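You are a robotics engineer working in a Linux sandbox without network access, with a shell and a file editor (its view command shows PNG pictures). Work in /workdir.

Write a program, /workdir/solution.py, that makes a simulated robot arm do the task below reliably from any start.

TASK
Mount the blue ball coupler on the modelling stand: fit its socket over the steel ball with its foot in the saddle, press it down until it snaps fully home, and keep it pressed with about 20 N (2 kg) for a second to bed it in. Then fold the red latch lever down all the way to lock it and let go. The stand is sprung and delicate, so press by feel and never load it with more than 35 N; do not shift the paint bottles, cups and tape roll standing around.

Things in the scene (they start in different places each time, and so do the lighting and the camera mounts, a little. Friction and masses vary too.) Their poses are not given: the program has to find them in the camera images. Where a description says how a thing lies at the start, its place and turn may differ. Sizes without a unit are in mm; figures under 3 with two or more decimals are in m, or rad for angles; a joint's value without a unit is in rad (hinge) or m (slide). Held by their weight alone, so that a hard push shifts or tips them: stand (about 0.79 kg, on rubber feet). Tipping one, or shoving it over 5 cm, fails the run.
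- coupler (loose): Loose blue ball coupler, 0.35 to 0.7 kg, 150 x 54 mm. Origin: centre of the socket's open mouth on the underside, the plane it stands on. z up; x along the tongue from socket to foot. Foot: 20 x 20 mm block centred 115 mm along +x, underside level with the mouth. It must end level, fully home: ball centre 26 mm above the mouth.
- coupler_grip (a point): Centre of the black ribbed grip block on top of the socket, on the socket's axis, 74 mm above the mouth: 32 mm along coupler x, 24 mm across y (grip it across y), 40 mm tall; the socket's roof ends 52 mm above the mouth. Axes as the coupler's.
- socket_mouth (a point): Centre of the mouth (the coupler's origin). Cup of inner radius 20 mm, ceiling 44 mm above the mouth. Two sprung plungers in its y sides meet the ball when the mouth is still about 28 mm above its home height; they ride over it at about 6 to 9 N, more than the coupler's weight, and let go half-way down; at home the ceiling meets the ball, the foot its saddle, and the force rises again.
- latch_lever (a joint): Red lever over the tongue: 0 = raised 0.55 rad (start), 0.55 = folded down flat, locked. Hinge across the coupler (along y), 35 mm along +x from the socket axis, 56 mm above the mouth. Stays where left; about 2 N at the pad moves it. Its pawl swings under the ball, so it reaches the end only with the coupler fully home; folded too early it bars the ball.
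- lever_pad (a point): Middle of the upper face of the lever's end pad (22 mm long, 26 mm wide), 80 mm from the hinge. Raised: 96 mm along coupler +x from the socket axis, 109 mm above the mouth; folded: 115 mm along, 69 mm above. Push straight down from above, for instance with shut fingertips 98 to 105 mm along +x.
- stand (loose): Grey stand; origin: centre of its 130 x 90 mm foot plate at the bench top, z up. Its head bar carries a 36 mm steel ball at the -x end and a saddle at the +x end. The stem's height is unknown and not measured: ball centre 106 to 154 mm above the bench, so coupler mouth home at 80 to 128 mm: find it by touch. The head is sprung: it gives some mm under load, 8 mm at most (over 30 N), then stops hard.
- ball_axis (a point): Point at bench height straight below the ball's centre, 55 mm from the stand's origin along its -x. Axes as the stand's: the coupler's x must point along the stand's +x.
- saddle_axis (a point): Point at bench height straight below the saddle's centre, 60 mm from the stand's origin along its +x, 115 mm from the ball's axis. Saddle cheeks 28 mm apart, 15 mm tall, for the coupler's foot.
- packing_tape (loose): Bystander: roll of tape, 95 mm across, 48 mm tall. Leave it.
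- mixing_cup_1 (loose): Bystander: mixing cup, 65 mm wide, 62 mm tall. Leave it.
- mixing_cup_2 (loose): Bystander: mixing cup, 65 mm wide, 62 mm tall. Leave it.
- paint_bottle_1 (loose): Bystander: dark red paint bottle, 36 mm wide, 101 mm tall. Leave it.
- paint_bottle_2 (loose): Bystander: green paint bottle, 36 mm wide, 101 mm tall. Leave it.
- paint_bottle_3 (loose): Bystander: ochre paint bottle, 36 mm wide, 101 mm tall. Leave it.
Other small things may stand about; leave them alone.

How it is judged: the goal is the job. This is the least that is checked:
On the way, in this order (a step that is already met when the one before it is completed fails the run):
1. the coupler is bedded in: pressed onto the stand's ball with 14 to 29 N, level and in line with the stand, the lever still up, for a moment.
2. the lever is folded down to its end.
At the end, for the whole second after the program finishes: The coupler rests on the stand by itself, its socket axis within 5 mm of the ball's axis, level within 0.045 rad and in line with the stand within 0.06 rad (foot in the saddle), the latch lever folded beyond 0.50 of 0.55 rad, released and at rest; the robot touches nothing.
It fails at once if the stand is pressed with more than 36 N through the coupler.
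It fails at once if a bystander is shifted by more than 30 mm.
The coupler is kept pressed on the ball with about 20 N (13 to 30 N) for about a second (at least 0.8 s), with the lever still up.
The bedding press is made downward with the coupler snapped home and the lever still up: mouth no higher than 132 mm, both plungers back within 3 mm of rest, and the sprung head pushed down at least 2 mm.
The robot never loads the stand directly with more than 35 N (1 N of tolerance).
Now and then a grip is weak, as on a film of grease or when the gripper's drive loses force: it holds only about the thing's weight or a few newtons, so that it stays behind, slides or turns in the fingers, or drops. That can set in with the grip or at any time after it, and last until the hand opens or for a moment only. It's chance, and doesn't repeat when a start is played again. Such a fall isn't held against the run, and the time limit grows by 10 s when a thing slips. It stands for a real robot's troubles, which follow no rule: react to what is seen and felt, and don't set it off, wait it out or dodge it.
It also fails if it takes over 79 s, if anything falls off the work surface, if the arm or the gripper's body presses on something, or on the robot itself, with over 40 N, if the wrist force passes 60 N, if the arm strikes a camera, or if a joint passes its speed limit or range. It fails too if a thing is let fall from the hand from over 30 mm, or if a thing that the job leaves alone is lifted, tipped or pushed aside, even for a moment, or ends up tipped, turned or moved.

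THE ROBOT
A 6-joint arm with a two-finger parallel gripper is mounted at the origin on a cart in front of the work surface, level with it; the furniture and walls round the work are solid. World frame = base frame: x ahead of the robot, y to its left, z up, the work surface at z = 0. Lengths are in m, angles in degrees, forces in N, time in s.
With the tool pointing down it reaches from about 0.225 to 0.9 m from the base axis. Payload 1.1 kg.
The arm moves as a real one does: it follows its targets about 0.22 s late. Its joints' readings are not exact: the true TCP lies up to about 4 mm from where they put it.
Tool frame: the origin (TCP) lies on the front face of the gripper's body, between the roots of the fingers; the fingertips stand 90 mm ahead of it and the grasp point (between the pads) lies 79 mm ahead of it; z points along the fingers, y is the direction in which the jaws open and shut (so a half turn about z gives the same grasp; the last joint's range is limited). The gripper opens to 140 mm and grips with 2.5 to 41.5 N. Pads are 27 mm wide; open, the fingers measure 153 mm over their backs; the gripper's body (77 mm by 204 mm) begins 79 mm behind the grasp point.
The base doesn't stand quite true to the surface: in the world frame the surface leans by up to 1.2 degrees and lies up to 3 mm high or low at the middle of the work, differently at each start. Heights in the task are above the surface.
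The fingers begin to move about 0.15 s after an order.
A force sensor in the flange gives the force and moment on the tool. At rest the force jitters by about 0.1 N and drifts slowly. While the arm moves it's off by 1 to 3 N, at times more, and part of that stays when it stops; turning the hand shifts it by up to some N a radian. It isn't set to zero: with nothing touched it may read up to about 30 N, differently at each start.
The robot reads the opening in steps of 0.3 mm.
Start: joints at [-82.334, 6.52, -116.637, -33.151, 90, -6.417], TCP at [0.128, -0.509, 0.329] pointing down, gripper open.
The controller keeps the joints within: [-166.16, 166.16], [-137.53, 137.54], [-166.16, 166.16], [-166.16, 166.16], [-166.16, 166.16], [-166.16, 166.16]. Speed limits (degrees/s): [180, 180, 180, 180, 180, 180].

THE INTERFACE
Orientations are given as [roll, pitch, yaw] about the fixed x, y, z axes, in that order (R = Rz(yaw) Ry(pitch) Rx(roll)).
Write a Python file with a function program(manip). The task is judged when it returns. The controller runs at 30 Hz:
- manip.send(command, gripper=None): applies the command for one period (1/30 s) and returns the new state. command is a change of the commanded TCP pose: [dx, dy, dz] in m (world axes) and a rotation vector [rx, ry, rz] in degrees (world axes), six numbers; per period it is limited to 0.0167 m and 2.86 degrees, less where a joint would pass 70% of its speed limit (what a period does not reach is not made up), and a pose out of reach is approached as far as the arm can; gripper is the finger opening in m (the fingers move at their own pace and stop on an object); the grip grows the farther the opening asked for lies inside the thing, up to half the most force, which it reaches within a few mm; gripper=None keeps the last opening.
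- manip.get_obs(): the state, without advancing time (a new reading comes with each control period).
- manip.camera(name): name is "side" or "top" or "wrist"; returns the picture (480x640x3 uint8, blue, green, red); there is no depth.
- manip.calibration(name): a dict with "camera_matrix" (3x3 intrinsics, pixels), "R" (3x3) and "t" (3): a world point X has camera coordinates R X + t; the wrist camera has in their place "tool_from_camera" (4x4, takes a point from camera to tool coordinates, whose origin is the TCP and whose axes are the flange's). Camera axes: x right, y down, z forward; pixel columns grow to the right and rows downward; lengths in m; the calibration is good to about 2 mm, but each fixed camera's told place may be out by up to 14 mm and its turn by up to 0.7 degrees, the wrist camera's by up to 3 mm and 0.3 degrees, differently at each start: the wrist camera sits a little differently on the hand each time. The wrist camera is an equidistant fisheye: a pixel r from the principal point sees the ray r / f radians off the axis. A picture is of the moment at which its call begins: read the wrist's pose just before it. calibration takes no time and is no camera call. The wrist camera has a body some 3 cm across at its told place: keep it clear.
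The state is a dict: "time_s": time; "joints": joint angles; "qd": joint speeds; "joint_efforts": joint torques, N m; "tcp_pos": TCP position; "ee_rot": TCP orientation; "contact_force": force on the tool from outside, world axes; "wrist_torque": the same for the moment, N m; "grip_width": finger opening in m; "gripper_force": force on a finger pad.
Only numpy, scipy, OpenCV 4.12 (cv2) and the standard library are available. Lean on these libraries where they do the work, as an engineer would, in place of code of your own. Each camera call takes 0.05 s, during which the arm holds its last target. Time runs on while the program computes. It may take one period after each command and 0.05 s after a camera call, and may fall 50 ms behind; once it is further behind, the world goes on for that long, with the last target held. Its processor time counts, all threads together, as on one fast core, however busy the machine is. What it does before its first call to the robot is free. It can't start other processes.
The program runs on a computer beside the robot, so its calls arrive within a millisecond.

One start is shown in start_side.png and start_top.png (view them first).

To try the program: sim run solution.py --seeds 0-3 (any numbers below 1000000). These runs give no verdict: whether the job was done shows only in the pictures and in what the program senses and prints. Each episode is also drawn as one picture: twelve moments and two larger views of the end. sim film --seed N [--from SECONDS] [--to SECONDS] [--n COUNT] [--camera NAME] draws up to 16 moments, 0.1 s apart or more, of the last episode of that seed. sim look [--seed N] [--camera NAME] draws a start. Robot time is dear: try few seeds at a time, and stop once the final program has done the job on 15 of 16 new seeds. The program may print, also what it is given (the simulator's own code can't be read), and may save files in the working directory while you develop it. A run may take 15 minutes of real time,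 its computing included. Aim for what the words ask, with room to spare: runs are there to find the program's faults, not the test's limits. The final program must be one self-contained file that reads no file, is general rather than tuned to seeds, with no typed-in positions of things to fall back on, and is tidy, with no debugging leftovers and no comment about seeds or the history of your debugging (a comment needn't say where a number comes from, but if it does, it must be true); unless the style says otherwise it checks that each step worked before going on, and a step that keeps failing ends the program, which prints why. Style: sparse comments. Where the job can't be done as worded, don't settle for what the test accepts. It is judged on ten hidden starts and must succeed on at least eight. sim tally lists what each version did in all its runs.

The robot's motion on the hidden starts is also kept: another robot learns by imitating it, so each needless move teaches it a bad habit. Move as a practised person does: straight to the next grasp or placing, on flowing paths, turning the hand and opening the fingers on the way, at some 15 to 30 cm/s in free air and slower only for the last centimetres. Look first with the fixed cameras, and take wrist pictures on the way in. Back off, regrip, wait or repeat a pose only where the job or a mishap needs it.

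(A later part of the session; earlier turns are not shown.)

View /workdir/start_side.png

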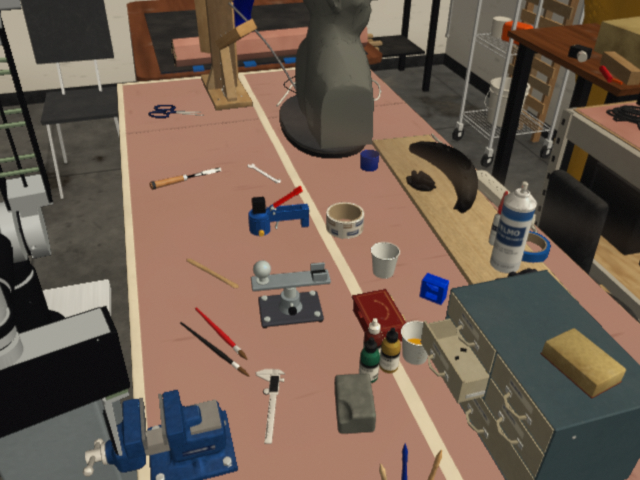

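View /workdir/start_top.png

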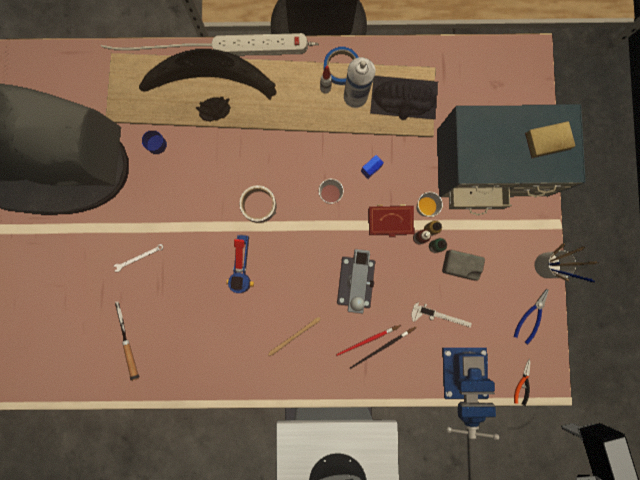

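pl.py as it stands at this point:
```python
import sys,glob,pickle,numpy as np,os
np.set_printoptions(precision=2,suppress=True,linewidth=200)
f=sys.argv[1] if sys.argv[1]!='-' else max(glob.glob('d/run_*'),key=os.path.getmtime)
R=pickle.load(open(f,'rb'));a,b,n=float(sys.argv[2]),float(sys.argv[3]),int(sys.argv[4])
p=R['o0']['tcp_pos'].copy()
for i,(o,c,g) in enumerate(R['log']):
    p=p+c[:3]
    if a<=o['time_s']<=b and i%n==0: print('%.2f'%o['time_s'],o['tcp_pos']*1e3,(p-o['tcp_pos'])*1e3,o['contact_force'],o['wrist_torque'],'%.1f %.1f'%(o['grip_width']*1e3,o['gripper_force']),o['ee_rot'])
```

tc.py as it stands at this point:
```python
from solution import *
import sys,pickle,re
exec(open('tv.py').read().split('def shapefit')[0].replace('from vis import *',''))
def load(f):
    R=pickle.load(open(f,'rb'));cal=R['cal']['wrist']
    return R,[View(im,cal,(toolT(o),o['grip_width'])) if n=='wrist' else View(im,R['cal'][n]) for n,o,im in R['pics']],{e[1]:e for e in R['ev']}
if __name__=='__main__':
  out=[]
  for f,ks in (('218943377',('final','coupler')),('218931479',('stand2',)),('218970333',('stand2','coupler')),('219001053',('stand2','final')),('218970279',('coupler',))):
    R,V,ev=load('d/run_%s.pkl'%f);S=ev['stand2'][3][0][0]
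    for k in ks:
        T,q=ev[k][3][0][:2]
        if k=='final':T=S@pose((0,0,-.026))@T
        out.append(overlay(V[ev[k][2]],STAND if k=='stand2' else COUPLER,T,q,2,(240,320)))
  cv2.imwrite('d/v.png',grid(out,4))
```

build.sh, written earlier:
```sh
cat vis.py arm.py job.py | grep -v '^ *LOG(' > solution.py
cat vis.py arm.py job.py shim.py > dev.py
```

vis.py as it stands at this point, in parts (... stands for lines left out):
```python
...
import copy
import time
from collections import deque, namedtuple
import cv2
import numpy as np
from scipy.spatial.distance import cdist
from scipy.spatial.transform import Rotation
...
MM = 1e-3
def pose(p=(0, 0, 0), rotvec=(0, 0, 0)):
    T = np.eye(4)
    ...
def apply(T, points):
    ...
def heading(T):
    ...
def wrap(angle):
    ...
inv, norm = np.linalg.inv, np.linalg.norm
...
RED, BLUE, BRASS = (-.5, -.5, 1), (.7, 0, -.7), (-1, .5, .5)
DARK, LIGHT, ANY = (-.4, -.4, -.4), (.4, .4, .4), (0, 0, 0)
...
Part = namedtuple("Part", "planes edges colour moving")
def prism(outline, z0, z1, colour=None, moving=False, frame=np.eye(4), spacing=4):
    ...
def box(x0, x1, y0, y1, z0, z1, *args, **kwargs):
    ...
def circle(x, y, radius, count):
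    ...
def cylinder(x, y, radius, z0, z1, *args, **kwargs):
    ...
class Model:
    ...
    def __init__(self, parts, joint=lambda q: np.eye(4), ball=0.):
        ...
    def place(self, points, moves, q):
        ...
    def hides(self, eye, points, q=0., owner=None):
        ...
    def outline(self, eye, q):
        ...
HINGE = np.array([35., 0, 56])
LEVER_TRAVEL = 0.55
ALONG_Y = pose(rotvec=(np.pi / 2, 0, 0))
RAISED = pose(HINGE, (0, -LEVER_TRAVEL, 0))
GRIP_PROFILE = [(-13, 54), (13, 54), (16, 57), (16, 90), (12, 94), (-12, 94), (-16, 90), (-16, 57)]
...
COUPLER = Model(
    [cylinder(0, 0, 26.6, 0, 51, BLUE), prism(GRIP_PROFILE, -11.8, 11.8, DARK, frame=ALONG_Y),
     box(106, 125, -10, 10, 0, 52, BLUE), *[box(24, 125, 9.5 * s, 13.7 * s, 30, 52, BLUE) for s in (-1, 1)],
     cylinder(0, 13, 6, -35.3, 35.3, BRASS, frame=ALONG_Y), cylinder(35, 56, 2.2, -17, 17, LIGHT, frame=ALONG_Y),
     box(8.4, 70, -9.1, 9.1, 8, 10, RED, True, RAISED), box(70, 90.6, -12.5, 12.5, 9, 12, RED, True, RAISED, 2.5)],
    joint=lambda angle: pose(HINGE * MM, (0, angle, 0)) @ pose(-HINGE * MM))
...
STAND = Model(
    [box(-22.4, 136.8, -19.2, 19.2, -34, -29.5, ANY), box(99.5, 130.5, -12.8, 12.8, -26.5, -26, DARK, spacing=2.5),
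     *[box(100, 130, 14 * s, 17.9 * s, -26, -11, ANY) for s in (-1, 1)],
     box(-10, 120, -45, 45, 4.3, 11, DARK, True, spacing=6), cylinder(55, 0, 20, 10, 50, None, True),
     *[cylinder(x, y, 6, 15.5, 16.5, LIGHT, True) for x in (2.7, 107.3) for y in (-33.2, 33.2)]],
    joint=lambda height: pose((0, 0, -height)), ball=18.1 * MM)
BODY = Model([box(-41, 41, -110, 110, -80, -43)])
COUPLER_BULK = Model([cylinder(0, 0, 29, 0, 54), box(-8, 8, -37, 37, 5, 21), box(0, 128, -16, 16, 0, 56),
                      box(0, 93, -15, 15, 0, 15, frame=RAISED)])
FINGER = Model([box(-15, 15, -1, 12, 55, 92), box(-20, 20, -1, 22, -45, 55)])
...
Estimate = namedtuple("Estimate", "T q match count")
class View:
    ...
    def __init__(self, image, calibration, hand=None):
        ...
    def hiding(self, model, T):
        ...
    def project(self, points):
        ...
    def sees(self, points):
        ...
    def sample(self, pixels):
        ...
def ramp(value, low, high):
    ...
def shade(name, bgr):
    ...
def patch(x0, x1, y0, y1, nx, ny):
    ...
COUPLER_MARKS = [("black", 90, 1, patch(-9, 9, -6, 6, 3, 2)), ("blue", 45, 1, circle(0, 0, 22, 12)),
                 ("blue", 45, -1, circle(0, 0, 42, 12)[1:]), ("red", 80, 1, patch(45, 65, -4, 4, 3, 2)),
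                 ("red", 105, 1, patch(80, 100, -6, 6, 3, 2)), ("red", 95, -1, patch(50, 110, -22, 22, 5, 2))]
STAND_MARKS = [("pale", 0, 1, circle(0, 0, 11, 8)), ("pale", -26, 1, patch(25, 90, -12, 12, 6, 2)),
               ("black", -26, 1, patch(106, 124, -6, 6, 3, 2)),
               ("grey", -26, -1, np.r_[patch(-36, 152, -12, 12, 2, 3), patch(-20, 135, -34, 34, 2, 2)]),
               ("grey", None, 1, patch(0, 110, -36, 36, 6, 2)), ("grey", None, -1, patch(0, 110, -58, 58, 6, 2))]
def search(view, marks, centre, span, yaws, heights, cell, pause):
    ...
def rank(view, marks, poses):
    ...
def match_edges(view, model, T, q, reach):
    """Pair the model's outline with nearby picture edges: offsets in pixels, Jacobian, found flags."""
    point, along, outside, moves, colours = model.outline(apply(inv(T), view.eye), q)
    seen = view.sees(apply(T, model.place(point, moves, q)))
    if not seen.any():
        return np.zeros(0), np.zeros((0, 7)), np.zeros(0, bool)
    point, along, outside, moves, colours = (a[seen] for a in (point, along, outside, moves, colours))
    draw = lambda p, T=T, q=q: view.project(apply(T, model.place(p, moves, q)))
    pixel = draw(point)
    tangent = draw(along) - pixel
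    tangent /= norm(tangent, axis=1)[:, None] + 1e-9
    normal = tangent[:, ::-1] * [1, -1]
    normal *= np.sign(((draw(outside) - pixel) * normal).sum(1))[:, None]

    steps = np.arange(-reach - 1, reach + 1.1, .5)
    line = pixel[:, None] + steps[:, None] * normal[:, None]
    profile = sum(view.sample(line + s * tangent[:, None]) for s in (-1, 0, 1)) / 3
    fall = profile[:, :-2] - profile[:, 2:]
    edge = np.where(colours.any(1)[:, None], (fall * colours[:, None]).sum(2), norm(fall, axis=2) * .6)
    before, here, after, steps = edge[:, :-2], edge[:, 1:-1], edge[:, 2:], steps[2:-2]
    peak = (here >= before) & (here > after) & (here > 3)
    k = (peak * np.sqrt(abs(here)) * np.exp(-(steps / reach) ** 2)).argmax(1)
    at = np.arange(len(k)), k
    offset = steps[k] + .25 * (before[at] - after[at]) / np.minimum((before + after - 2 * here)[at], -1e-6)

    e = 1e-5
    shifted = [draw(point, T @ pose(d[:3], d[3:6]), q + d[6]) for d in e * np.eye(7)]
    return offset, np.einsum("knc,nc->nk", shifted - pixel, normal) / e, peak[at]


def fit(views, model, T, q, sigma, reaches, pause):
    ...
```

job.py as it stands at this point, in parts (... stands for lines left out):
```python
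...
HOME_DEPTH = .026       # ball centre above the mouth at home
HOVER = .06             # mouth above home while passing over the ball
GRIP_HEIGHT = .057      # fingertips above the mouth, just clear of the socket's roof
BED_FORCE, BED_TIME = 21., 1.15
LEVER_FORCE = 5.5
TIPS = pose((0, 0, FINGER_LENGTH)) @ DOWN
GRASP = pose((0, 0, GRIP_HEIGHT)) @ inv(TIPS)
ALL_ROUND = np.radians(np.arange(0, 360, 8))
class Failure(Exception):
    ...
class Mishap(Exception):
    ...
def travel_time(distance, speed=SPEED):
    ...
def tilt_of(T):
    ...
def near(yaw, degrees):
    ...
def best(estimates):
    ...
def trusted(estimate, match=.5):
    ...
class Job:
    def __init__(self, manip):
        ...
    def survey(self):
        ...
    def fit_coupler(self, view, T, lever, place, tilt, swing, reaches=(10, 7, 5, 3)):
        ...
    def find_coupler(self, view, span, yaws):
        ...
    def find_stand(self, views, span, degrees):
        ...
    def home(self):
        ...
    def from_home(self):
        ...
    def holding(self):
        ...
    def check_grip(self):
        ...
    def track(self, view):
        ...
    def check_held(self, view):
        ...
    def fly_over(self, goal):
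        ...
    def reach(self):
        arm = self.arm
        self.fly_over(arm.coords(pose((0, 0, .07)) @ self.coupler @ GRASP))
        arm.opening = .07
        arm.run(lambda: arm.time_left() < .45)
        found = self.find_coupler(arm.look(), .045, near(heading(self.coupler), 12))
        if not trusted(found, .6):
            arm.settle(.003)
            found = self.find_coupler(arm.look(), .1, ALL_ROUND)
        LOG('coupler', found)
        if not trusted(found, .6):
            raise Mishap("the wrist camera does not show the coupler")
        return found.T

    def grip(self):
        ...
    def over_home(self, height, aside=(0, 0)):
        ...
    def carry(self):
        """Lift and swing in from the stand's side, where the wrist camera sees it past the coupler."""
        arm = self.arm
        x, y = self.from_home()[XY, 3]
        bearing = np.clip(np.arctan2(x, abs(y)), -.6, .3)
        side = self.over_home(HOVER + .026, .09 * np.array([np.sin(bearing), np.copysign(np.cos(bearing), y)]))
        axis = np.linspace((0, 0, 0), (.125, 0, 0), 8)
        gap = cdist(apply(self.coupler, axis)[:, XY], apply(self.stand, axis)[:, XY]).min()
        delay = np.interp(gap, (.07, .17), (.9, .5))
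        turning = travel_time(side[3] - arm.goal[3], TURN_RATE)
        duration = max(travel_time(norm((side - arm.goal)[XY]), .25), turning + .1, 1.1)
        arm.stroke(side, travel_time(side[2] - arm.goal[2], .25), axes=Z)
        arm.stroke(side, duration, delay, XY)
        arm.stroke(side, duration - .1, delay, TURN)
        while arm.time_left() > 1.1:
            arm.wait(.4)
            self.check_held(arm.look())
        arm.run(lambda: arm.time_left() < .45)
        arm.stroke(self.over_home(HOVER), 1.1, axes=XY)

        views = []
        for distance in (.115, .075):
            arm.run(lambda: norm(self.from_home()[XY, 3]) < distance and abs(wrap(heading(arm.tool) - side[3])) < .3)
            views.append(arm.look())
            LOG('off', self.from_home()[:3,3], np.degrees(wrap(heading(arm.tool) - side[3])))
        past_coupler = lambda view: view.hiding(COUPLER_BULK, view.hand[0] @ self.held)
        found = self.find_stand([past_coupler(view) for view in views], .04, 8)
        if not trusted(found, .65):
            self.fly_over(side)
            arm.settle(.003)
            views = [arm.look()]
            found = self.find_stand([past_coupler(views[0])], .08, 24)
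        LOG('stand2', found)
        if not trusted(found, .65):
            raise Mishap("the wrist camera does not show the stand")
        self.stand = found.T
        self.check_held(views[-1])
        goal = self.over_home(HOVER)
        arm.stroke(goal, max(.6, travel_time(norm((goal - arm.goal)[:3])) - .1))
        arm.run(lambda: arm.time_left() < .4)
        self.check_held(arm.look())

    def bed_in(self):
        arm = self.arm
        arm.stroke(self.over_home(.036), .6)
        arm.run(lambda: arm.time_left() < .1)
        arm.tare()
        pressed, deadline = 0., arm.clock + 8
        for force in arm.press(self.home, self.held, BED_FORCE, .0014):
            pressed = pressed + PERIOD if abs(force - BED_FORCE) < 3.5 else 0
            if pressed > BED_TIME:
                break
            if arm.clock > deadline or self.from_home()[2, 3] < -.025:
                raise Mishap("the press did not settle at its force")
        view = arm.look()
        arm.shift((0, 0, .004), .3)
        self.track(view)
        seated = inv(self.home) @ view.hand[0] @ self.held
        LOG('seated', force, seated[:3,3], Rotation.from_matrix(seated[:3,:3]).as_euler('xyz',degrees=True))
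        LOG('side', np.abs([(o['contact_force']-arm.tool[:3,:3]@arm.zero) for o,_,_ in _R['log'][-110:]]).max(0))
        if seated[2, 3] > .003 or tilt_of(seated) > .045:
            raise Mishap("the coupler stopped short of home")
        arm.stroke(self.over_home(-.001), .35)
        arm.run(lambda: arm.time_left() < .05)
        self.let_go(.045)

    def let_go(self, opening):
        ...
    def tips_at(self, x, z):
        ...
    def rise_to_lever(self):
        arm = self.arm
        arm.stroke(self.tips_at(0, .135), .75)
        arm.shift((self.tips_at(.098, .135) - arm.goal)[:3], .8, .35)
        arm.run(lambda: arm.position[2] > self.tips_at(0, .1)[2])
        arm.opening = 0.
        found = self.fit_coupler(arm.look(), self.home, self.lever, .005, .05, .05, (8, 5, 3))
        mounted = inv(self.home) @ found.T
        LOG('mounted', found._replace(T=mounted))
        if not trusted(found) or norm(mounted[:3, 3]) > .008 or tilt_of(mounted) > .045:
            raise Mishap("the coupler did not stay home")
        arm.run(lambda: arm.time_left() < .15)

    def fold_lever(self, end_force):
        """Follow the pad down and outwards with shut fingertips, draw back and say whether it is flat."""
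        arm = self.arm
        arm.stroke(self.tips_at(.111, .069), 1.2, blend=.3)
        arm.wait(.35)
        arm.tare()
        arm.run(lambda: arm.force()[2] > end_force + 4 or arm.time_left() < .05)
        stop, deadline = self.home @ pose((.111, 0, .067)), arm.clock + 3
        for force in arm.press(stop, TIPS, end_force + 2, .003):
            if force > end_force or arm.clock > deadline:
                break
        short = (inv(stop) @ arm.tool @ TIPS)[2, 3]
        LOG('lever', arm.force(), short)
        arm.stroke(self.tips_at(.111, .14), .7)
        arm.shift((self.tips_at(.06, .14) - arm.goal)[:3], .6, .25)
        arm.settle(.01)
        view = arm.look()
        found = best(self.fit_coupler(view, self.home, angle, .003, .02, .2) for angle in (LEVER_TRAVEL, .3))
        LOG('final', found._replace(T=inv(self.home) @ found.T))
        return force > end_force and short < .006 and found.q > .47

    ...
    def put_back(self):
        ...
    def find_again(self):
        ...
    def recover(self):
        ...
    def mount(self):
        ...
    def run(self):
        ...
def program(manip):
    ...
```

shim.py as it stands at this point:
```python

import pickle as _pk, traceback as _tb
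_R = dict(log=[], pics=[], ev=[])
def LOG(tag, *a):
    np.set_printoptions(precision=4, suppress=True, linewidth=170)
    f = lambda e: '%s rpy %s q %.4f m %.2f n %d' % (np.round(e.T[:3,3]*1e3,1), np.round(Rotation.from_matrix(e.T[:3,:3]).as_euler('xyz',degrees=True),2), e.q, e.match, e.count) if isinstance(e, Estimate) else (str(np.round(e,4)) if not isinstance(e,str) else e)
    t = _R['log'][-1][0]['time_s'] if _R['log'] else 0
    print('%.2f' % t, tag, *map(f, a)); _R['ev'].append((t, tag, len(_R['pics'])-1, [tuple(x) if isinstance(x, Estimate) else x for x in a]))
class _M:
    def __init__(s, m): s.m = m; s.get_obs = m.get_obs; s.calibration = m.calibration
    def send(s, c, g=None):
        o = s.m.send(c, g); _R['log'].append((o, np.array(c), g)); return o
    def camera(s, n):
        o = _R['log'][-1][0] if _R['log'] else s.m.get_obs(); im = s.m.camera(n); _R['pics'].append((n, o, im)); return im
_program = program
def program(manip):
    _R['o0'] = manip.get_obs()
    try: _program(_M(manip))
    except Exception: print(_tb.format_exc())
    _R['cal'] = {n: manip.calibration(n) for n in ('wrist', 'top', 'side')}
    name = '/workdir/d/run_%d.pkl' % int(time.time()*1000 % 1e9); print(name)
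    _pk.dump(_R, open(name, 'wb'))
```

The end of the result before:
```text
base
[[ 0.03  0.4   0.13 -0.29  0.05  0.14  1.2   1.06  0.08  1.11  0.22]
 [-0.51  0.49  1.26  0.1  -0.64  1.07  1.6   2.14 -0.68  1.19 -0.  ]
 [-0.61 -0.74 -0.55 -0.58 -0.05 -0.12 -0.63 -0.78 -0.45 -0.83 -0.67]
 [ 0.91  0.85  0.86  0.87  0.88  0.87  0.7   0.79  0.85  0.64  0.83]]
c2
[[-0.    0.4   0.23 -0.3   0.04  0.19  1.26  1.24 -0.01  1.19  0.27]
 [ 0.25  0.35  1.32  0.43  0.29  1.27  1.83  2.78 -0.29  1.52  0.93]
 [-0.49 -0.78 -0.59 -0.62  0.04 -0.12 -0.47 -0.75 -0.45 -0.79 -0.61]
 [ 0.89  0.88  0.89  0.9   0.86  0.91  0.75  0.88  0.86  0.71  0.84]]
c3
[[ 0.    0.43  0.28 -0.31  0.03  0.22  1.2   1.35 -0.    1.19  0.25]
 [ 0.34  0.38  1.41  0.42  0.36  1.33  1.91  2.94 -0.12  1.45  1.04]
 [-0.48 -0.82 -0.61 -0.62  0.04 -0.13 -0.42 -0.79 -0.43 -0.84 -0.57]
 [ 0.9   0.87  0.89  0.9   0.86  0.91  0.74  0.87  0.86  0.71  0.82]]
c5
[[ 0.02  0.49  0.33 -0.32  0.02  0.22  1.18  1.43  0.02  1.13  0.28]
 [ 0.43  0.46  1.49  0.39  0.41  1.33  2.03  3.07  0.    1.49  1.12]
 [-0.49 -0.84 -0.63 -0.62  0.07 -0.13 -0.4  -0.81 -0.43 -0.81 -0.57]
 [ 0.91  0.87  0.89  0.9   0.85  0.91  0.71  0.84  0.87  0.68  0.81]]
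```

```bash
cd /workdir; python3 - <<'E'
s=open('vis.py').read()
s=s.replace("""    edge = np.where(colours.any(1)[:, None], (fall * colours[:, None]).sum(2), norm(fall, axis=2) * .6)""","""    contrast = np.hypot(fall.mean(2), 2 * (fall[..., 2] - fall[..., 1]))
    edge = np.where(colours.any(1)[:, None], (fall * colours[:, None]).sum(2), contrast)""")
open('vis.py','w').write(s)
s=open('job.py').read()
s=s.replace("-.6, .3)","-.35, .25)").replace("HOVER + .026, .09 *","HOVER + .026, .1 *")
a=s.index("        views = []\n");b=s.index("        if not trusted(found, .65):\n            self.fly")
s=s[:a]+'''        past_coupler = lambda view: view.hiding(COUPLER_BULK, view.hand[0] @ self.held)
        arm.run(lambda: abs(self.from_home()[1, 3]) < .12 and abs(wrap(heading(arm.tool) - side[3])) < .1)
        views = [arm.look()]
        LOG('off', self.from_home()[:3,3], np.degrees(wrap(heading(arm.tool) - side[3])))
        arm.run(lambda: abs(self.from_home()[1, 3]) < .085)
        views.append(arm.look())
        LOG('off', self.from_home()[:3,3], np.degrees(wrap(heading(arm.tool) - side[3])))
        found = self.find_stand([past_coupler(view) for view in views], .04, 8)
'''+s[b:]
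s=s.replace("arm.stroke(self.over_home(HOVER), 1.1, axes=XY)","arm.stroke(self.over_home(HOVER), 1.1, axes=XY)\n")
s=s.replace("arm.run(lambda: arm.time_left() < .45)\n        arm.stroke(self.over_home(HOVER), 1.1, axes=XY)\n\n\n","arm.run(lambda: arm.time_left() < .45)\n        arm.stroke(self.over_home(HOVER), 1.1, axes=XY)\n\n")
s=s.replace('''            raise Mishap("the coupler did not stay home")
''','''            raise Mishap("the coupler did not stay home")
        self.coupler = found.T
''')
s=s.replace("""        view = arm.look()
        found = best(self.fit_coupler(view, self.home, angle, .003, .02, .2) for angle in (LEVER_TRAVEL, .3))
""","""        found = self.fit_coupler(arm.look(), self.coupler, LEVER_TRAVEL, .001, .005, .2, (8, 5, 3))
""").replace("short < .006 and found.q > .47","short < .006 and found.q > .4 and trusted(found, .35)")
open('job.py','w').write(s)
s=open('shim.py').read()
s=s.replace("""        o = s.m.send(c, g);""","""        if WEAK and _R['log']:
            t = _R['log'][-1][0]['time_s']; tg = [e[0] for e in _R['ev'] if e[1] == WEAK[0]]
            if tg and g is not None and g > .03 and t > tg[0]: _R['over'] = 1
            if tg and 'over' not in _R and WEAK[1] <= t - tg[0] < WEAK[1] + WEAK[2] and .02 < _R['log'][-1][0]['grip_width']: g = WEAK[3]
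        o = s.m.send(c, g);""").replace("_R = dict","WEAK = None\n_R = dict")
open('shim.py','w').write(s)
E
sh build.sh
cat > weak.sh <<'E'
# seed, spec
sed "s/^WEAK = None/WEAK = $2/" dev.py > weak_$1.py; sim run weak_$1.py --seeds $1 | grep -v -E "coupler2|survey|off|printed"
E
sh weak.sh 47 "('gripped',0,99,.0236)"; sh weak.sh 40 "('gripped',1.0,99,.0238)"
```

```text
seed 47: ran (17.67 s, 0.09 s of it while the program computed)
  peaks (forces smoothed over 0.04 s; joint_speed as a share of its limit): {'wrist_N': 14.52, 'joint_speed': 0.48}
    3.73 coupler [500.5 282.5  -2.7] rpy [  -0.23    0.53 -113.59] q 0.0001 m 0.75 n 195
    5.14 gripped 0.0249 2.5189 -0.0039
    5.62 held [   0.1    0.8 -145.8] rpy [ 0.01 -0.16  0.38] q 0.0001 m 0.63 n 127 14.7131
    6.14 held [   0.1    0.8 -145.8] rpy [ 0.01 -0.14  0.38] q 0.0001 m 0.63 n 126 14.7071
    6.66 held [   0.1    0.8 -145.8] rpy [-0.   -0.16  0.37] q 0.0001 m 0.64 n 128 14.6975
    7.17 held [   0.2    0.8 -145.6] rpy [-0.04 -0.24  0.36] q 0.0001 m 0.65 n 130 14.7031
    8.11 stand2 [549.3 142.3 126.2] rpy [ -0.16  -0.66 -17.35] q 0.1160 m 0.75 n 411
    8.14 held [   0.2    0.8 -145.7] rpy [-0.07 -0.21  0.3 ] q 0.0001 m 0.65 n 129 14.7342
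    8.46 held [   0.2    0.8 -145.6] rpy [ 0.14 -0.23  0.52] q 0.0001 m 0.60 n 122 14.7397
    12.47 held [  -0.1    0.9 -146.1] rpy [0.13 0.04 0.39] q 0.0001 m 0.59 n 122 14.7121
    12.47 seated 20.6709 [-0.      0.0007 -0.0024] [ 0.0196 -0.0125 -0.1129]
    12.47 side [ 8.2546  3.133  20.7893]
    13.72 mounted [0.3 0.3 3.4] rpy [-0.62  0.48 -0.19] q 0.0150 m 0.81 n 199
    15.39 lever [-3.123   0.1932  6.7384] 0.0028
    16.38 final [-0.   0.2  3.5] rpy [-0.6   0.43 -0.39] q 0.5026 m 0.50 n 67
    Coupler mounted, bedded in and locked.
    /workdir/d/run_219130702.pkl
seed 47 drawn, picture: /workdir/pics/film_20_47.png
1 run
seed 40: ran (29.06 s, 0.11 s of it while the program computed)
  peaks (forces smoothed over 0.04 s; joint_speed as a share of its limit): {'wrist_N': 26.02, 'joint_speed': 0.49}
    4.26 coupler [539.7 270.1   1. ] rpy [ -0.08   0.35 -36.01] q 0.0001 m 0.75 n 193
    5.61 gripped 0.0249 5.5127 0.023
    6.12 held [  -0.1    3.1 -145.7] rpy [ 0.77 -0.12  0.76] q 0.0001 m 0.62 n 128 20.748
    6.61 held [  -0.1    3.1 -145.7] rpy [ 0.81 -0.14  0.78] q 0.0001 m 0.62 n 129 20.748
    7.78 stand2 [455.  -23.3 136.8] rpy [ -0.66   0.19 -19.59] q 0.1358 m 0.89 n 510
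    7.94 held [ -54.5    2.8 -120.5] rpy [ 0.53 51.43  0.48] q 0.0000 m 0.70 n 116 7.3738
    Mishap: the coupler slipped in the fingers
    7.94 mishap
    Then the coupler left the fingers
    9.66 again [398.1 174.3  -4.6] rpy [  0.16   0.47 -16.86] q 0.0001 m 0.22 n 60
    9.93 perched [463.3 -22.5 127. ] rpy [  2.59   7.41 -21.82] q -0.0242 m 0.09 n 28
    10.84 again [404.5 145.8  -2.1] rpy [  0.17   0.34 -22.18] q 0.0001 m 0.73 n 222
    13.09 gripped 0.0249 3.5982 0.0135
    13.71 held [ -11.4    4.  -137.8] rpy [ 1.42 11.82  0.85] q 0.0000 m 0.56 n 117 20.7234
    Mishap: the coupler slipped in the fingers
    13.71 mishap
    16.59 again [415.6 138.9   2. ] rpy [ -0.35   0.22 -22.89] q 0.0000 m 0.73 n 193
    18.61 gripped 0.0249 3.2668 0.0066
    19.26 held [ -12.5    4.  -137.6] rpy [ 1.41 12.68  0.83] q 0.0000 m 0.53 n 111 20.7191
    Mishap: the coupler slipped in the fingers
    19.26 mishap
    22.14 again [425.  131.1   2.3] rpy [ -0.4    0.15 -23.61] q 0.0000 m 0.71 n 188
    24.16 gripped 0.0249 3.2561 0.0068
    24.84 held [ -12.7    4.1 -137.6] rpy [ 1.42 13.07  0.77] q 0.0001 m 0.52 n 111 20.7187
    Mishap: the coupler slipped in the fingers
    24.84 mishap
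    27.76 again [435.8 122.6   4.2] rpy [ -0.41   0.27 -24.59] q 0.0001 m 0.66 n 162
    Stopped: the coupler could not be mounted in four tries
    /workdir/d/run_219213999.pkl
seed 40 drawn, picture: /workdir/pics/film_21_40.png
1 run
```

```bash
cd /workdir; python3 pl.py - 6.5 16.6 4 | cut -c1-140; sim film --seed 40 --from 6.8 --to 14.3 --n 16 --camera wrist
```

View /workdir/pics/film_21_40.png

```text
6.53 [538.52 262.31 261.3 ] [ -9.17 -32.27  49.48] [-1.02  1.32 -3.74] [ 0.21  0.09 -0.02] 23.8 20.7 [179.65   0.67 -35.25]
6.71 [532.06 238.34 302.91] [-16.12 -51.66  31.2 ] [-0.95  1.91 -2.41] [0.28 0.02 0.  ] 23.8 20.7 [179.95   0.34 -33.47]
6.84 [522.95 208.91 322.84] [-16.88 -54.08  14.54] [-1.26  0.04 -2.51] [ 0.    0.05 -0.02] 24.1 8.2 [179.87   0.29 -31.17]
6.97 [512.8  174.23 335.77] [-16.42 -50.7    1.63] [-1.79  0.32 -2.86] [-0.03  0.01 -0.02] 24.1 7.4 [-179.94   -0.08  -28.75]
7.11 [502.09 141.82 337.74] [-13.95 -44.97  -0.34] [-1.48  1.44 -3.37] [-0.    0.17 -0.03] 24.1 7.4 [179.94  -0.05 -26.56]
7.24 [492.52 112.9  337.5 ] [-10.97 -37.62  -0.1 ] [-2.27  0.66 -4.23] [-0.1  -0.01 -0.02] 24.1 7.4 [179.84  -0.01 -25.03]
7.42 [482.91  80.91 338.08] [ -9.66 -33.27  -0.68] [-2.06  0.61 -3.53] [-0.23  0.07 -0.03] 24.1 7.4 [179.86  -0.15 -24.19]
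7.61 [474.89  53.67 337.84] [ -8.05 -27.4   -0.44] [-1.2  0.5 -4.5] [-0.09  0.03 -0.02] 24.1 7.4 [179.89  -0.15 -23.91]
7.74 [469.11  34.17 337.91] [ -9.9  -33.35  -0.51] [-1.21  2.75 -4.4 ] [ 0.11 -0.04 -0.03] 24.1 7.4 [179.91  -0.18 -23.87]
7.88 [462.79  12.77 337.93] [ -6.45 -21.54  -0.53] [-1.97  1.18 -3.28] [-0.13  0.04 -0.04] 24.1 7.4 [179.9   -0.21 -23.94]
8.01 [458.45  -1.78 337.95] [-2.65 -8.77 -0.84] [-1.39  0.96 -3.87] [-0.14  0.04 -0.04] 24.1 7.4 [179.9   -0.23 -24.  ]
8.14 [456.84  -7.73 337.74] [-1.04 -2.82 -6.78] [-0.35  2.02 -4.03] [ 0.44 -0.52  0.02] 24.1 10.4 [-179.99   -0.25  -23.98]
8.28 [456.3   -9.87 335.07] [ -0.26   1.5  -17.78] [-1.51  0.76 -2.44] [-0.17  0.18 -0.04] 24.1 6.5 [179.9   -0.43 -23.98]
8.41 [457.66  -9.94 327.24] [ -0.16  15.04 -20.63] [-6.49  1.38 13.31] [-0.05  0.95 -0.04] 24.1 10.0 [179.93  -1.02 -24.1 ]
8.54 [462.37  -3.61 322.6 ] [ -1.76  37.29 -18.13] [-7.9  -1.98 27.15] [-1.06  1.45 -0.13] 24.7 21.0 [179.65  -3.42 -24.63]
8.68 [466.02  16.86 318.57] [ -1.34  54.37 -14.1 ] [-8.1  -1.07 24.2 ] [-1.2   1.26 -0.21] 28.3 21.8 [179.06  -7.02 -25.5 ]
8.81 [466.63  49.18 311.27] [ 0.14 41.27 -6.56] [-5.8  -1.5   7.52] [-1.3   1.16 -0.46] 32.4 20.9 [177.87 -11.23 -26.54]
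8.94 [466.62  78.2  304.96] [ 0.15 12.26  4.88] [-2.32  2.24  1.99] [0.23 0.17 0.  ] 36.0 0.0 [177.49 -14.32 -27.02]
9.07 [466.75  87.36 306.7 ] [ 0.02  3.09 14.31] [-1.88  0.55  0.69] [ 0.12  0.14 -0.02] 61.8 0.0 [177.71 -13.77 -27.43]
9.21 [467.34  90.14 314.82] [-0.57  0.31 14.55] [-2.    0.76  2.3 ] [ 0.09  0.1  -0.01] 69.5 0.0 [178.5   -9.26 -27.67]
9.34 [468.29  90.25 325.52] [-1.52  0.2   5.32] [-1.88  0.92  2.25] [ 0.02  0.03 -0.03] 70.1 0.0 [179.43  -4.27 -27.87]
9.53 [468.    90.13 331.27] [-1.23  0.33 -0.43] [-1.57  0.23  1.91] [0.01 0.   0.  ] 70.1 0.0 [179.98  -1.08 -27.99]
9.66 [467.12  90.3  330.86] [-0.35  0.15 -0.02] [-1.54  0.42  1.67] [ 0.01 -0.01 -0.01] 70.1 0.0 [179.98  -0.34 -27.98]
9.79 [466.85  90.39 330.73] [-0.08  0.06  0.1 ] [-1.31  0.41  1.87] [ 0.   -0.01 -0.  ] 70.1 0.0 [179.98  -0.12 -27.97]
9.93 [466.81  90.4  330.84] [-0.04  0.06 -0.01] [-1.09  0.88  1.72] [-0.   -0.01 -0.01] 70.1 0.0 [179.99  -0.07 -27.97]
10.06 [466.79  90.37 330.93] [-0.03  0.08  1.82] [-1.52  0.8   1.9 ] [-0.   -0.01 -0.02] 70.1 0.0 [179.99  -0.06 -27.98]
10.19 [466.68  90.33 331.83] [ 0.09  0.12 10.37] [-0.94  1.08  1.76] [-0.01 -0.01 -0.02] 70.1 0.0 [179.97  -0.01 -27.98]
10.32 [466.67  90.31 337.75] [ 0.1   0.14 16.54] [-1.19  0.73  1.54] [-0.01 -0.01 -0.01] 70.1 0.0 [179.95   0.02 -27.98]
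10.46 [466.98  90.33 348.81] [-0.21  0.12 10.93] [-1.36  1.08  1.78] [ 0.01 -0.02 -0.01] 70.1 0.0 [-179.98   -0.09  -27.98]
10.59 [467.1   90.34 357.25] [-0.33  0.11  2.75] [-1.73  0.93  1.72] [-0.01 -0.03 -0.02] 70.1 0.0 [-179.93   -0.18  -27.98]
10.78 [466.78  90.32 359.59] [-0.01  0.13  0.41] [-1.43  1.08  1.1 ] [-0.02 -0.02 -0.02] 70.1 0.0 [-180.     -0.06  -27.98]
10.91 [466.74  90.32 359.7 ] [-0.22  0.35  0.3 ] [-1.61  0.96  1.31] [-0.01 -0.02 -0.02] 70.1 0.0 [179.98  -0.02 -27.98]
11.04 [466.67  90.31 359.95] [-5.83  5.39 -0.96] [-1.67  0.71  1.36] [-0.   -0.03 -0.01] 70.1 0.0 [179.98  -0.03 -27.98]
11.18 [464.02  92.63 360.19] [-19.04  17.13  -9.25] [-0.02  0.29  1.59] [-0.04 -0.03 -0.01] 70.1 0.0 [-179.98   -0.06  -27.73]
11.31 [452.77 102.79 355.08] [-28.25  25.09 -22.73] [-0.53 -0.51  2.22] [-0.03 -0.02 -0.01] 70.1 0.0 [-179.94   -0.02  -26.68]
11.44 [435.29 118.74 341.88] [-25.46  22.16 -35.18] [-1.98  0.8   3.36] [ 0.01  0.   -0.01] 70.1 0.0 [-179.85    0.03  -25.  ]
11.57 [418.73 133.51 320.95] [-13.46  11.43 -40.95] [-1.24  0.41  2.86] [ 0.03  0.04 -0.01] 70.1 0.0 [-179.75    0.06  -23.4 ]
11.71 [409.38 141.77 295.69] [ -4.21   3.26 -42.24] [-0.76  0.64  2.8 ] [ 0.02  0.04 -0.01] 70.1 0.0 [-179.73    0.11  -22.49]
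11.84 [406.45 144.41 269.21] [ -1.28   0.62 -38.48] [-1.36  0.22  1.64] [ 0.01  0.01 -0.01] 70.1 0.0 [-179.75    0.17  -22.21]
11.97 [405.56 144.94 244.4 ] [ -0.39   0.08 -30.79] [-1.55  0.63  1.96] [-0.   -0.01 -0.01] 70.1 0.0 [-179.81    0.26  -22.16]
12.11 [405.26 145.02 224.44] [ -0.09   0.01 -27.39] [-1.71  0.9   1.94] [-0.02 -0.03 -0.02] 70.1 0.0 [-179.83    0.29  -22.15]
12.24 [405.38 145.08 207.43] [ -0.21  -0.05 -30.21] [-1.37  0.5   3.  ] [-0.    0.01 -0.  ] 70.1 0.0 [-179.78    0.22  -22.15]
12.43 [405.22 145.06 182.68] [  0.06  -0.03 -29.22] [-1.36  0.83  1.52] [-0.02  0.02 -0.03] 70.1 0.0 [-179.83    0.29  -22.15]
12.56 [405.69 145.15 165.98] [  1.23  -0.19 -17.68] [-1.09  1.32  1.57] [-0.01  0.   -0.02] 70.1 0.0 [-179.78    0.21  -22.15]
12.69 [405.62 144.91 152.96] [ 2.28  0.01 -4.24] [-1.96  1.03  2.33] [-0.   -0.03 -0.  ] 70.1 0.0 [179.87   0.58 -22.11]
12.82 [406.52 144.75 149.83] [ 1.39  0.18 -1.11] [-1.37  0.82  2.08] [-0.01 -0.01 -0.02] 70.1 0.0 [179.66   0.65 -22.02]
12.96 [407.66 144.84 149.85] [ 0.24  0.09 -1.13] [-1.53  1.03  2.18] [-0.01 -0.01 -0.02] 53.2 0.0 [179.65   0.55 -21.98]
13.09 [407.86 144.1  149.44] [ 0.04  0.82 -0.72] [-5.31 -6.95  6.89] [-1.58  0.72 -0.02] 24.9 3.6 [179.39   0.44 -21.97]
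13.22 [407.71 144.82 149.08] [0.19 0.1  1.53] [-6.47  0.08  6.21] [-0.33  0.79 -0.1 ] 24.1 20.7 [179.56   0.61 -21.96]
13.36 [407.59 144.77 149.33] [ 0.32  0.15 12.96] [-0.82  0.88 -2.44] [-0.09 -0.41 -0.02] 23.8 20.7 [179.51   0.68 -21.94]
13.49 [406.   144.55 154.66] [ 1.9   0.37 32.41] [-1.78 -0.17 -5.38] [ 0.01  0.19 -0.03] 23.8 20.7 [179.28   1.1  -21.94]
13.68 [406.9  144.75 179.16] [ 1.    0.17 52.97] [-1.4  -0.12 -5.24] [ 0.1  -0.02 -0.01] 23.8 20.7 [179.43   0.9  -21.94]
13.81 [406.54 144.68 207.76] [ 0.48  0.5  32.03] [-3.16  0.56 -4.06] [ 0.04  0.22 -0.02] 23.8 20.7 [179.25   1.16 -21.94]
13.94 [408.3  145.23 233.8 ] [-8.29  2.02 -1.09] [-1.04  1.47 -1.32] [ 0.06  0.05 -0.02] 23.8 20.7 [179.76  -0.1  -21.95]
14.07 [404.12 146.24 235.09] [-12.45   3.45 -19.94] [-1.72  0.67 -3.26] [ 0.09  0.21 -0.02] 23.8 20.7 [179.4   -2.98 -22.14]
14.21 [396.68 148.71 222.98] [ -6.96   1.56 -32.38] [-1.39  0.81 -2.69] [ 0.17  0.39 -0.04] 23.8 20.7 [179.04  -7.65 -22.27]
14.34 [391.51 150.25 201.72] [ -1.8    0.02 -34.18] [-2.19  1.14 -3.26] [ 0.25  0.52 -0.02] 23.8 20.7 [178.76 -10.37 -22.33]
14.47 [390.   150.5  178.75] [ -0.29  -0.23 -25.37] [-2.04  1.01 -3.3 ] [ 0.26  0.54 -0.04] 23.8 20.7 [178.63 -11.22 -22.39]
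14.61 [389.29 150.33 160.42] [  0.42  -0.06 -11.28] [-1.7  -0.1  -5.07] [ 0.27  0.55 -0.02] 23.8 20.7 [178.52 -11.38 -22.42]
14.74 [389.27 150.07 151.45] [ 0.48  0.2  -4.65] [-2.16 -0.59  2.28] [-0.25  0.54 -0.05] 23.8 20.7 [178.5  -11.56 -22.44]
14.88 [391.04 149.6  150.44] [-4.67 -0.61 -4.6 ] [-2.24 -5.3   8.92] [-1.58  0.2  -0.16] 24.1 20.9 [178.61 -12.27 -22.52]
15.01 [390.89 149.74 150.14] [-4.51 -0.75 -4.29] [ 1.1  -0.66  6.69] [-0.42 -0.55  0.04] 24.7 2.4 [178.7  -12.29 -22.56]
15.14 [387.86 149.54 147.77] [-1.48 -0.55 -1.65] [-1.59  1.54  2.24] [ 0.07  0.16 -0.02] 47.6 0.0 [178.52 -11.66 -22.51]
15.28 [386.83 149.24 146.74] [-0.45 -0.25  6.17] [-1.37  0.9   2.18] [ 0.08  0.15 -0.02] 67.9 0.0 [178.35 -11.45 -22.48]
15.41 [385.26 149.18 148.66] [ 1.11 -0.19 25.57] [-1.66  1.13  1.05] [ 0.08  0.15 -0.03] 69.8 0.0 [178.12 -10.87 -22.42]
15.54 [384.73 149.27 162.  ] [ 1.65 -0.28 46.79] [-2.12  0.3   0.47] [ 0.08  0.08 -0.02] 70.1 0.0 [178.13  -9.8  -22.4 ]
15.68 [385.62 149.56 189.17] [ 0.75 -0.57 58.29] [-1.91  0.33  1.68] [ 0.06  0.07 -0.01] 70.1 0.0 [178.42  -8.18 -22.44]
15.81 [386.78 149.87 225.25] [-0.4  -0.88 60.07] [-2.14  0.69  0.76] [ 0.05  0.03 -0.01] 70.1 0.0 [178.9   -6.23 -22.51]
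15.94 [387.29 149.98 263.24] [-0.91 -0.99 51.23] [-1.77 -0.13  0.66] [ 0.02  0.01 -0.02] 70.1 0.0 [179.35  -4.1  -22.55]
16.07 [387.21 149.9  297.01] [-0.84 -0.91 31.45] [-1.56  1.06  1.52] [-0.   -0.01 -0.02] 70.1 0.0 [179.75  -2.26 -22.58]
16.21 [386.61 149.7  318.96] [-0.24 -0.71 11.88] [-1.56  0.45  2.61] [ 0.  0. -0.] 70.1 0.0 [179.99  -1.03 -22.6 ]
16.34 [385.95 149.52 327.66] [ 0.43 -0.53  3.18] [-1.66  0.57  2.48] [ 0.   -0.   -0.02] 70.1 0.0 [-179.98   -0.38  -22.6 ]
16.52 [385.86 149.14 329.47] [ 0.51 -0.15  1.37] [-1.55  0.92  1.32] [-0.01 -0.01 -0.03] 70.1 0.0 [179.93  -0.   -22.63]
picture: /workdir/pics/part_1_40.png
```

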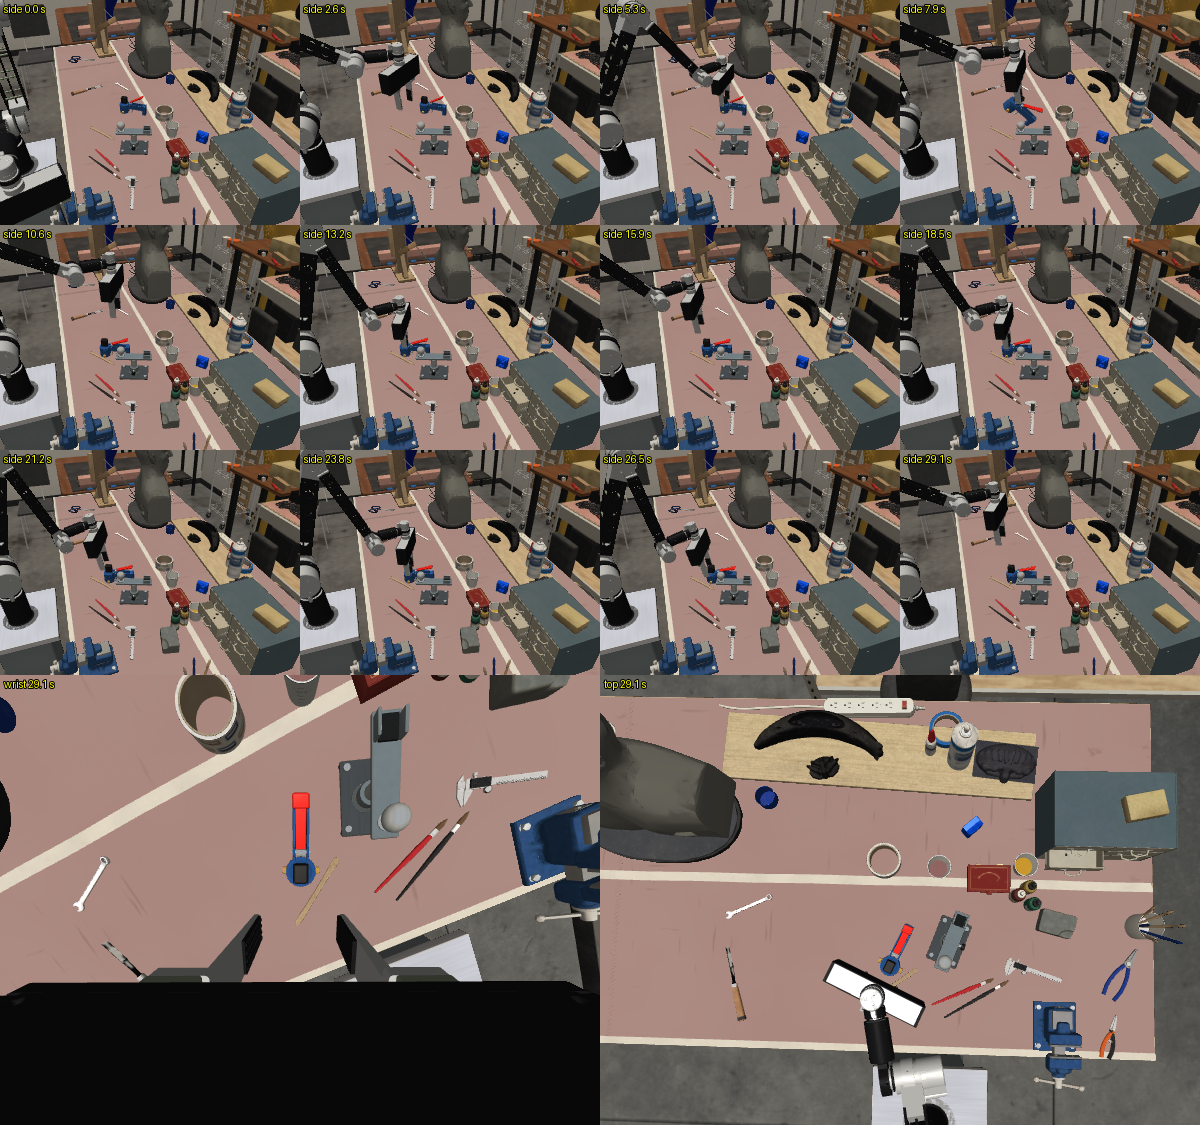

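```bash
cd /workdir; cat > tf.py <<'E'
from tc import *
import glob,os
rng=np.random.default_rng(0)
def A(views,c,yaw):
    T,_=search(views[0],STAND_MARKS,c,(.04,.04),near(yaw,8),(.112,.13,.148),.003,nop)
    T,q,*_=fit(views[:1],STAND,T,T[2,3],[.02,.02,.03,.015,.015,.1,.03],(10,7,5,3),nop)
    return fit(views,STAND,T,q,[.005,.005,.005,.015,.015,.05,.005],(4,3,3),nop)
def B(views,c,yaw):
    T,_=search(views[0],STAND_MARKS,c,(.04,.04),near(yaw,8),(.112,.13,.148),.003,nop)
    for r in ((12,9),(7,5),(4,3,3)):
        e=fit(views,STAND,T,T[2,3],[.02,.02,.03,.012,.012,.1,.02 if r[0]>10 else .005],r,nop);T=e.T
    return e
def C(views,c,yaw):
    T,_=search(views[1],STAND_MARKS,c,(.04,.04),near(yaw,8),(.112,.13,.148),.003,nop)
    for r in ((12,9),(7,5),(4,3,3)):
        e=fit(views,STAND,T,T[2,3],[.02,.02,.03,.012,.012,.1,.02 if r[0]>10 else .005],r,nop);T=e.T
    return e
for f in sorted(glob.glob('d/run_*'),key=os.path.getmtime)[4:]:
    R,V,ev=load(f)
    if 'mounted' not in ev: continue
    S,h=ev['stand2'][3][0][:2];offs=[e for e in R['ev'] if e[1]=='off']
    H=inv(DOWN)@[e for e in R['ev'] if e[1]=='held'][1][3][0][0];M=S@pose((0,0,-.026))@ev['mounted'][3][0][0]@pose((0,0,.026))
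    vs=[V[e[2]].hiding(COUPLER_BULK,V[e[2]].hand[0]@H) for e in offs];s=f[6:15]
    for F in (A,B,C):
        r=[F(vs,S[:2,3]+rng.uniform(-.015,.015,2),heading(S)+rng.uniform(-.08,.08)) for _ in range(5)]
        d=np.array([(inv(e.T)@M)[1:3,3]*1e3 for e in r]);s+=' | %s..%s m%.2f'%(d.min(0).round(1),d.max(0).round(1),min(e.match for e in r))
    print(s)
E
OMP_NUM_THREADS=1 python3 tf.py
```

```text
218844534 | [0.  0.4]..[0.1 0.4] m0.89 | [0.  0.4]..[0.  0.4] m0.89 | [0.  0.4]..[0.  0.4] m0.89
218845196 | [0.6 0.3]..[0.6 0.3] m0.88 | [0.6 0.4]..[0.6 0.4] m0.88 | [0.6 0.4]..[0.6 0.4] m0.87
218845620 | [0.5 1.3]..[0.5 1.3] m0.89 | [0.5 1.3]..[0.5 1.4] m0.89 | [0.5 1.3]..[0.5 1.4] m0.89
218849656 | [-0.3  0.3]..[-0.3  0.4] m0.90 | [-0.3  0.4]..[-0.3  0.5] m0.89 | [-0.3  0.4]..[-0.3  0.5] m0.89
218919497 | [-0.1  0.5]..[-0.1  0.5] m0.86 | [-0.2  0.1]..[-0.2  0.2] m0.86 | [-0.2  0.1]..[-0.2  0.2] m0.85
218924205 | [0.2 1.2]..[0.2 1.3] m0.91 | [0.2 1.3]..[0.2 1.3] m0.91 | [0.2 1.3]..[0.2 1.3] m0.91
218931479 | [1. 2.]..[1.  2.1] m0.75 | [0.8 1.4]..[0.8 1.4] m0.73 | [0.8 1.4]..[0.8 1.5] m0.73
218943377 | [1.7 2.9]..[1.7 2.9] m0.88 | [1.6 2.8]..[1.7 2.8] m0.88 | [1.7 2.8]..[1.7 2.8] m0.88
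218970279 | [-0.2 -0.1]..[-0.2 -0.1] m0.85 | [-0.2 -0.3]..[-0.2 -0.3] m0.86 | [-0.2 -0.3]..[-0.2 -0.3] m0.85
218970333 | [0.9 1.6]..[1.  1.7] m0.70 | [0.9 1.4]..[0.9 1.6] m0.70 | [0.9 1.5]..[0.9 1.5] m0.70
218980310 | [0.4 1.1]..[0.4 1.2] m0.83 | [0.4 1.1]..[0.4 1.2] m0.83 | [0.4 1.1]..[0.4 1.2] m0.83
219001053 | [1.6 2.1]..[ 3.7 11.4] m0.50 | [2.  3.5]..[2.  3.6] m0.59 | [1.8 2.9]..[1.9 3.4] m0.59
219130702 | [0.3 2.6]..[0.6 3.5] m0.74 | [0.4 2.8]..[0.4 2.8] m0.81 | [0.4 2.7]..[0.4 2.8] m0.81
```

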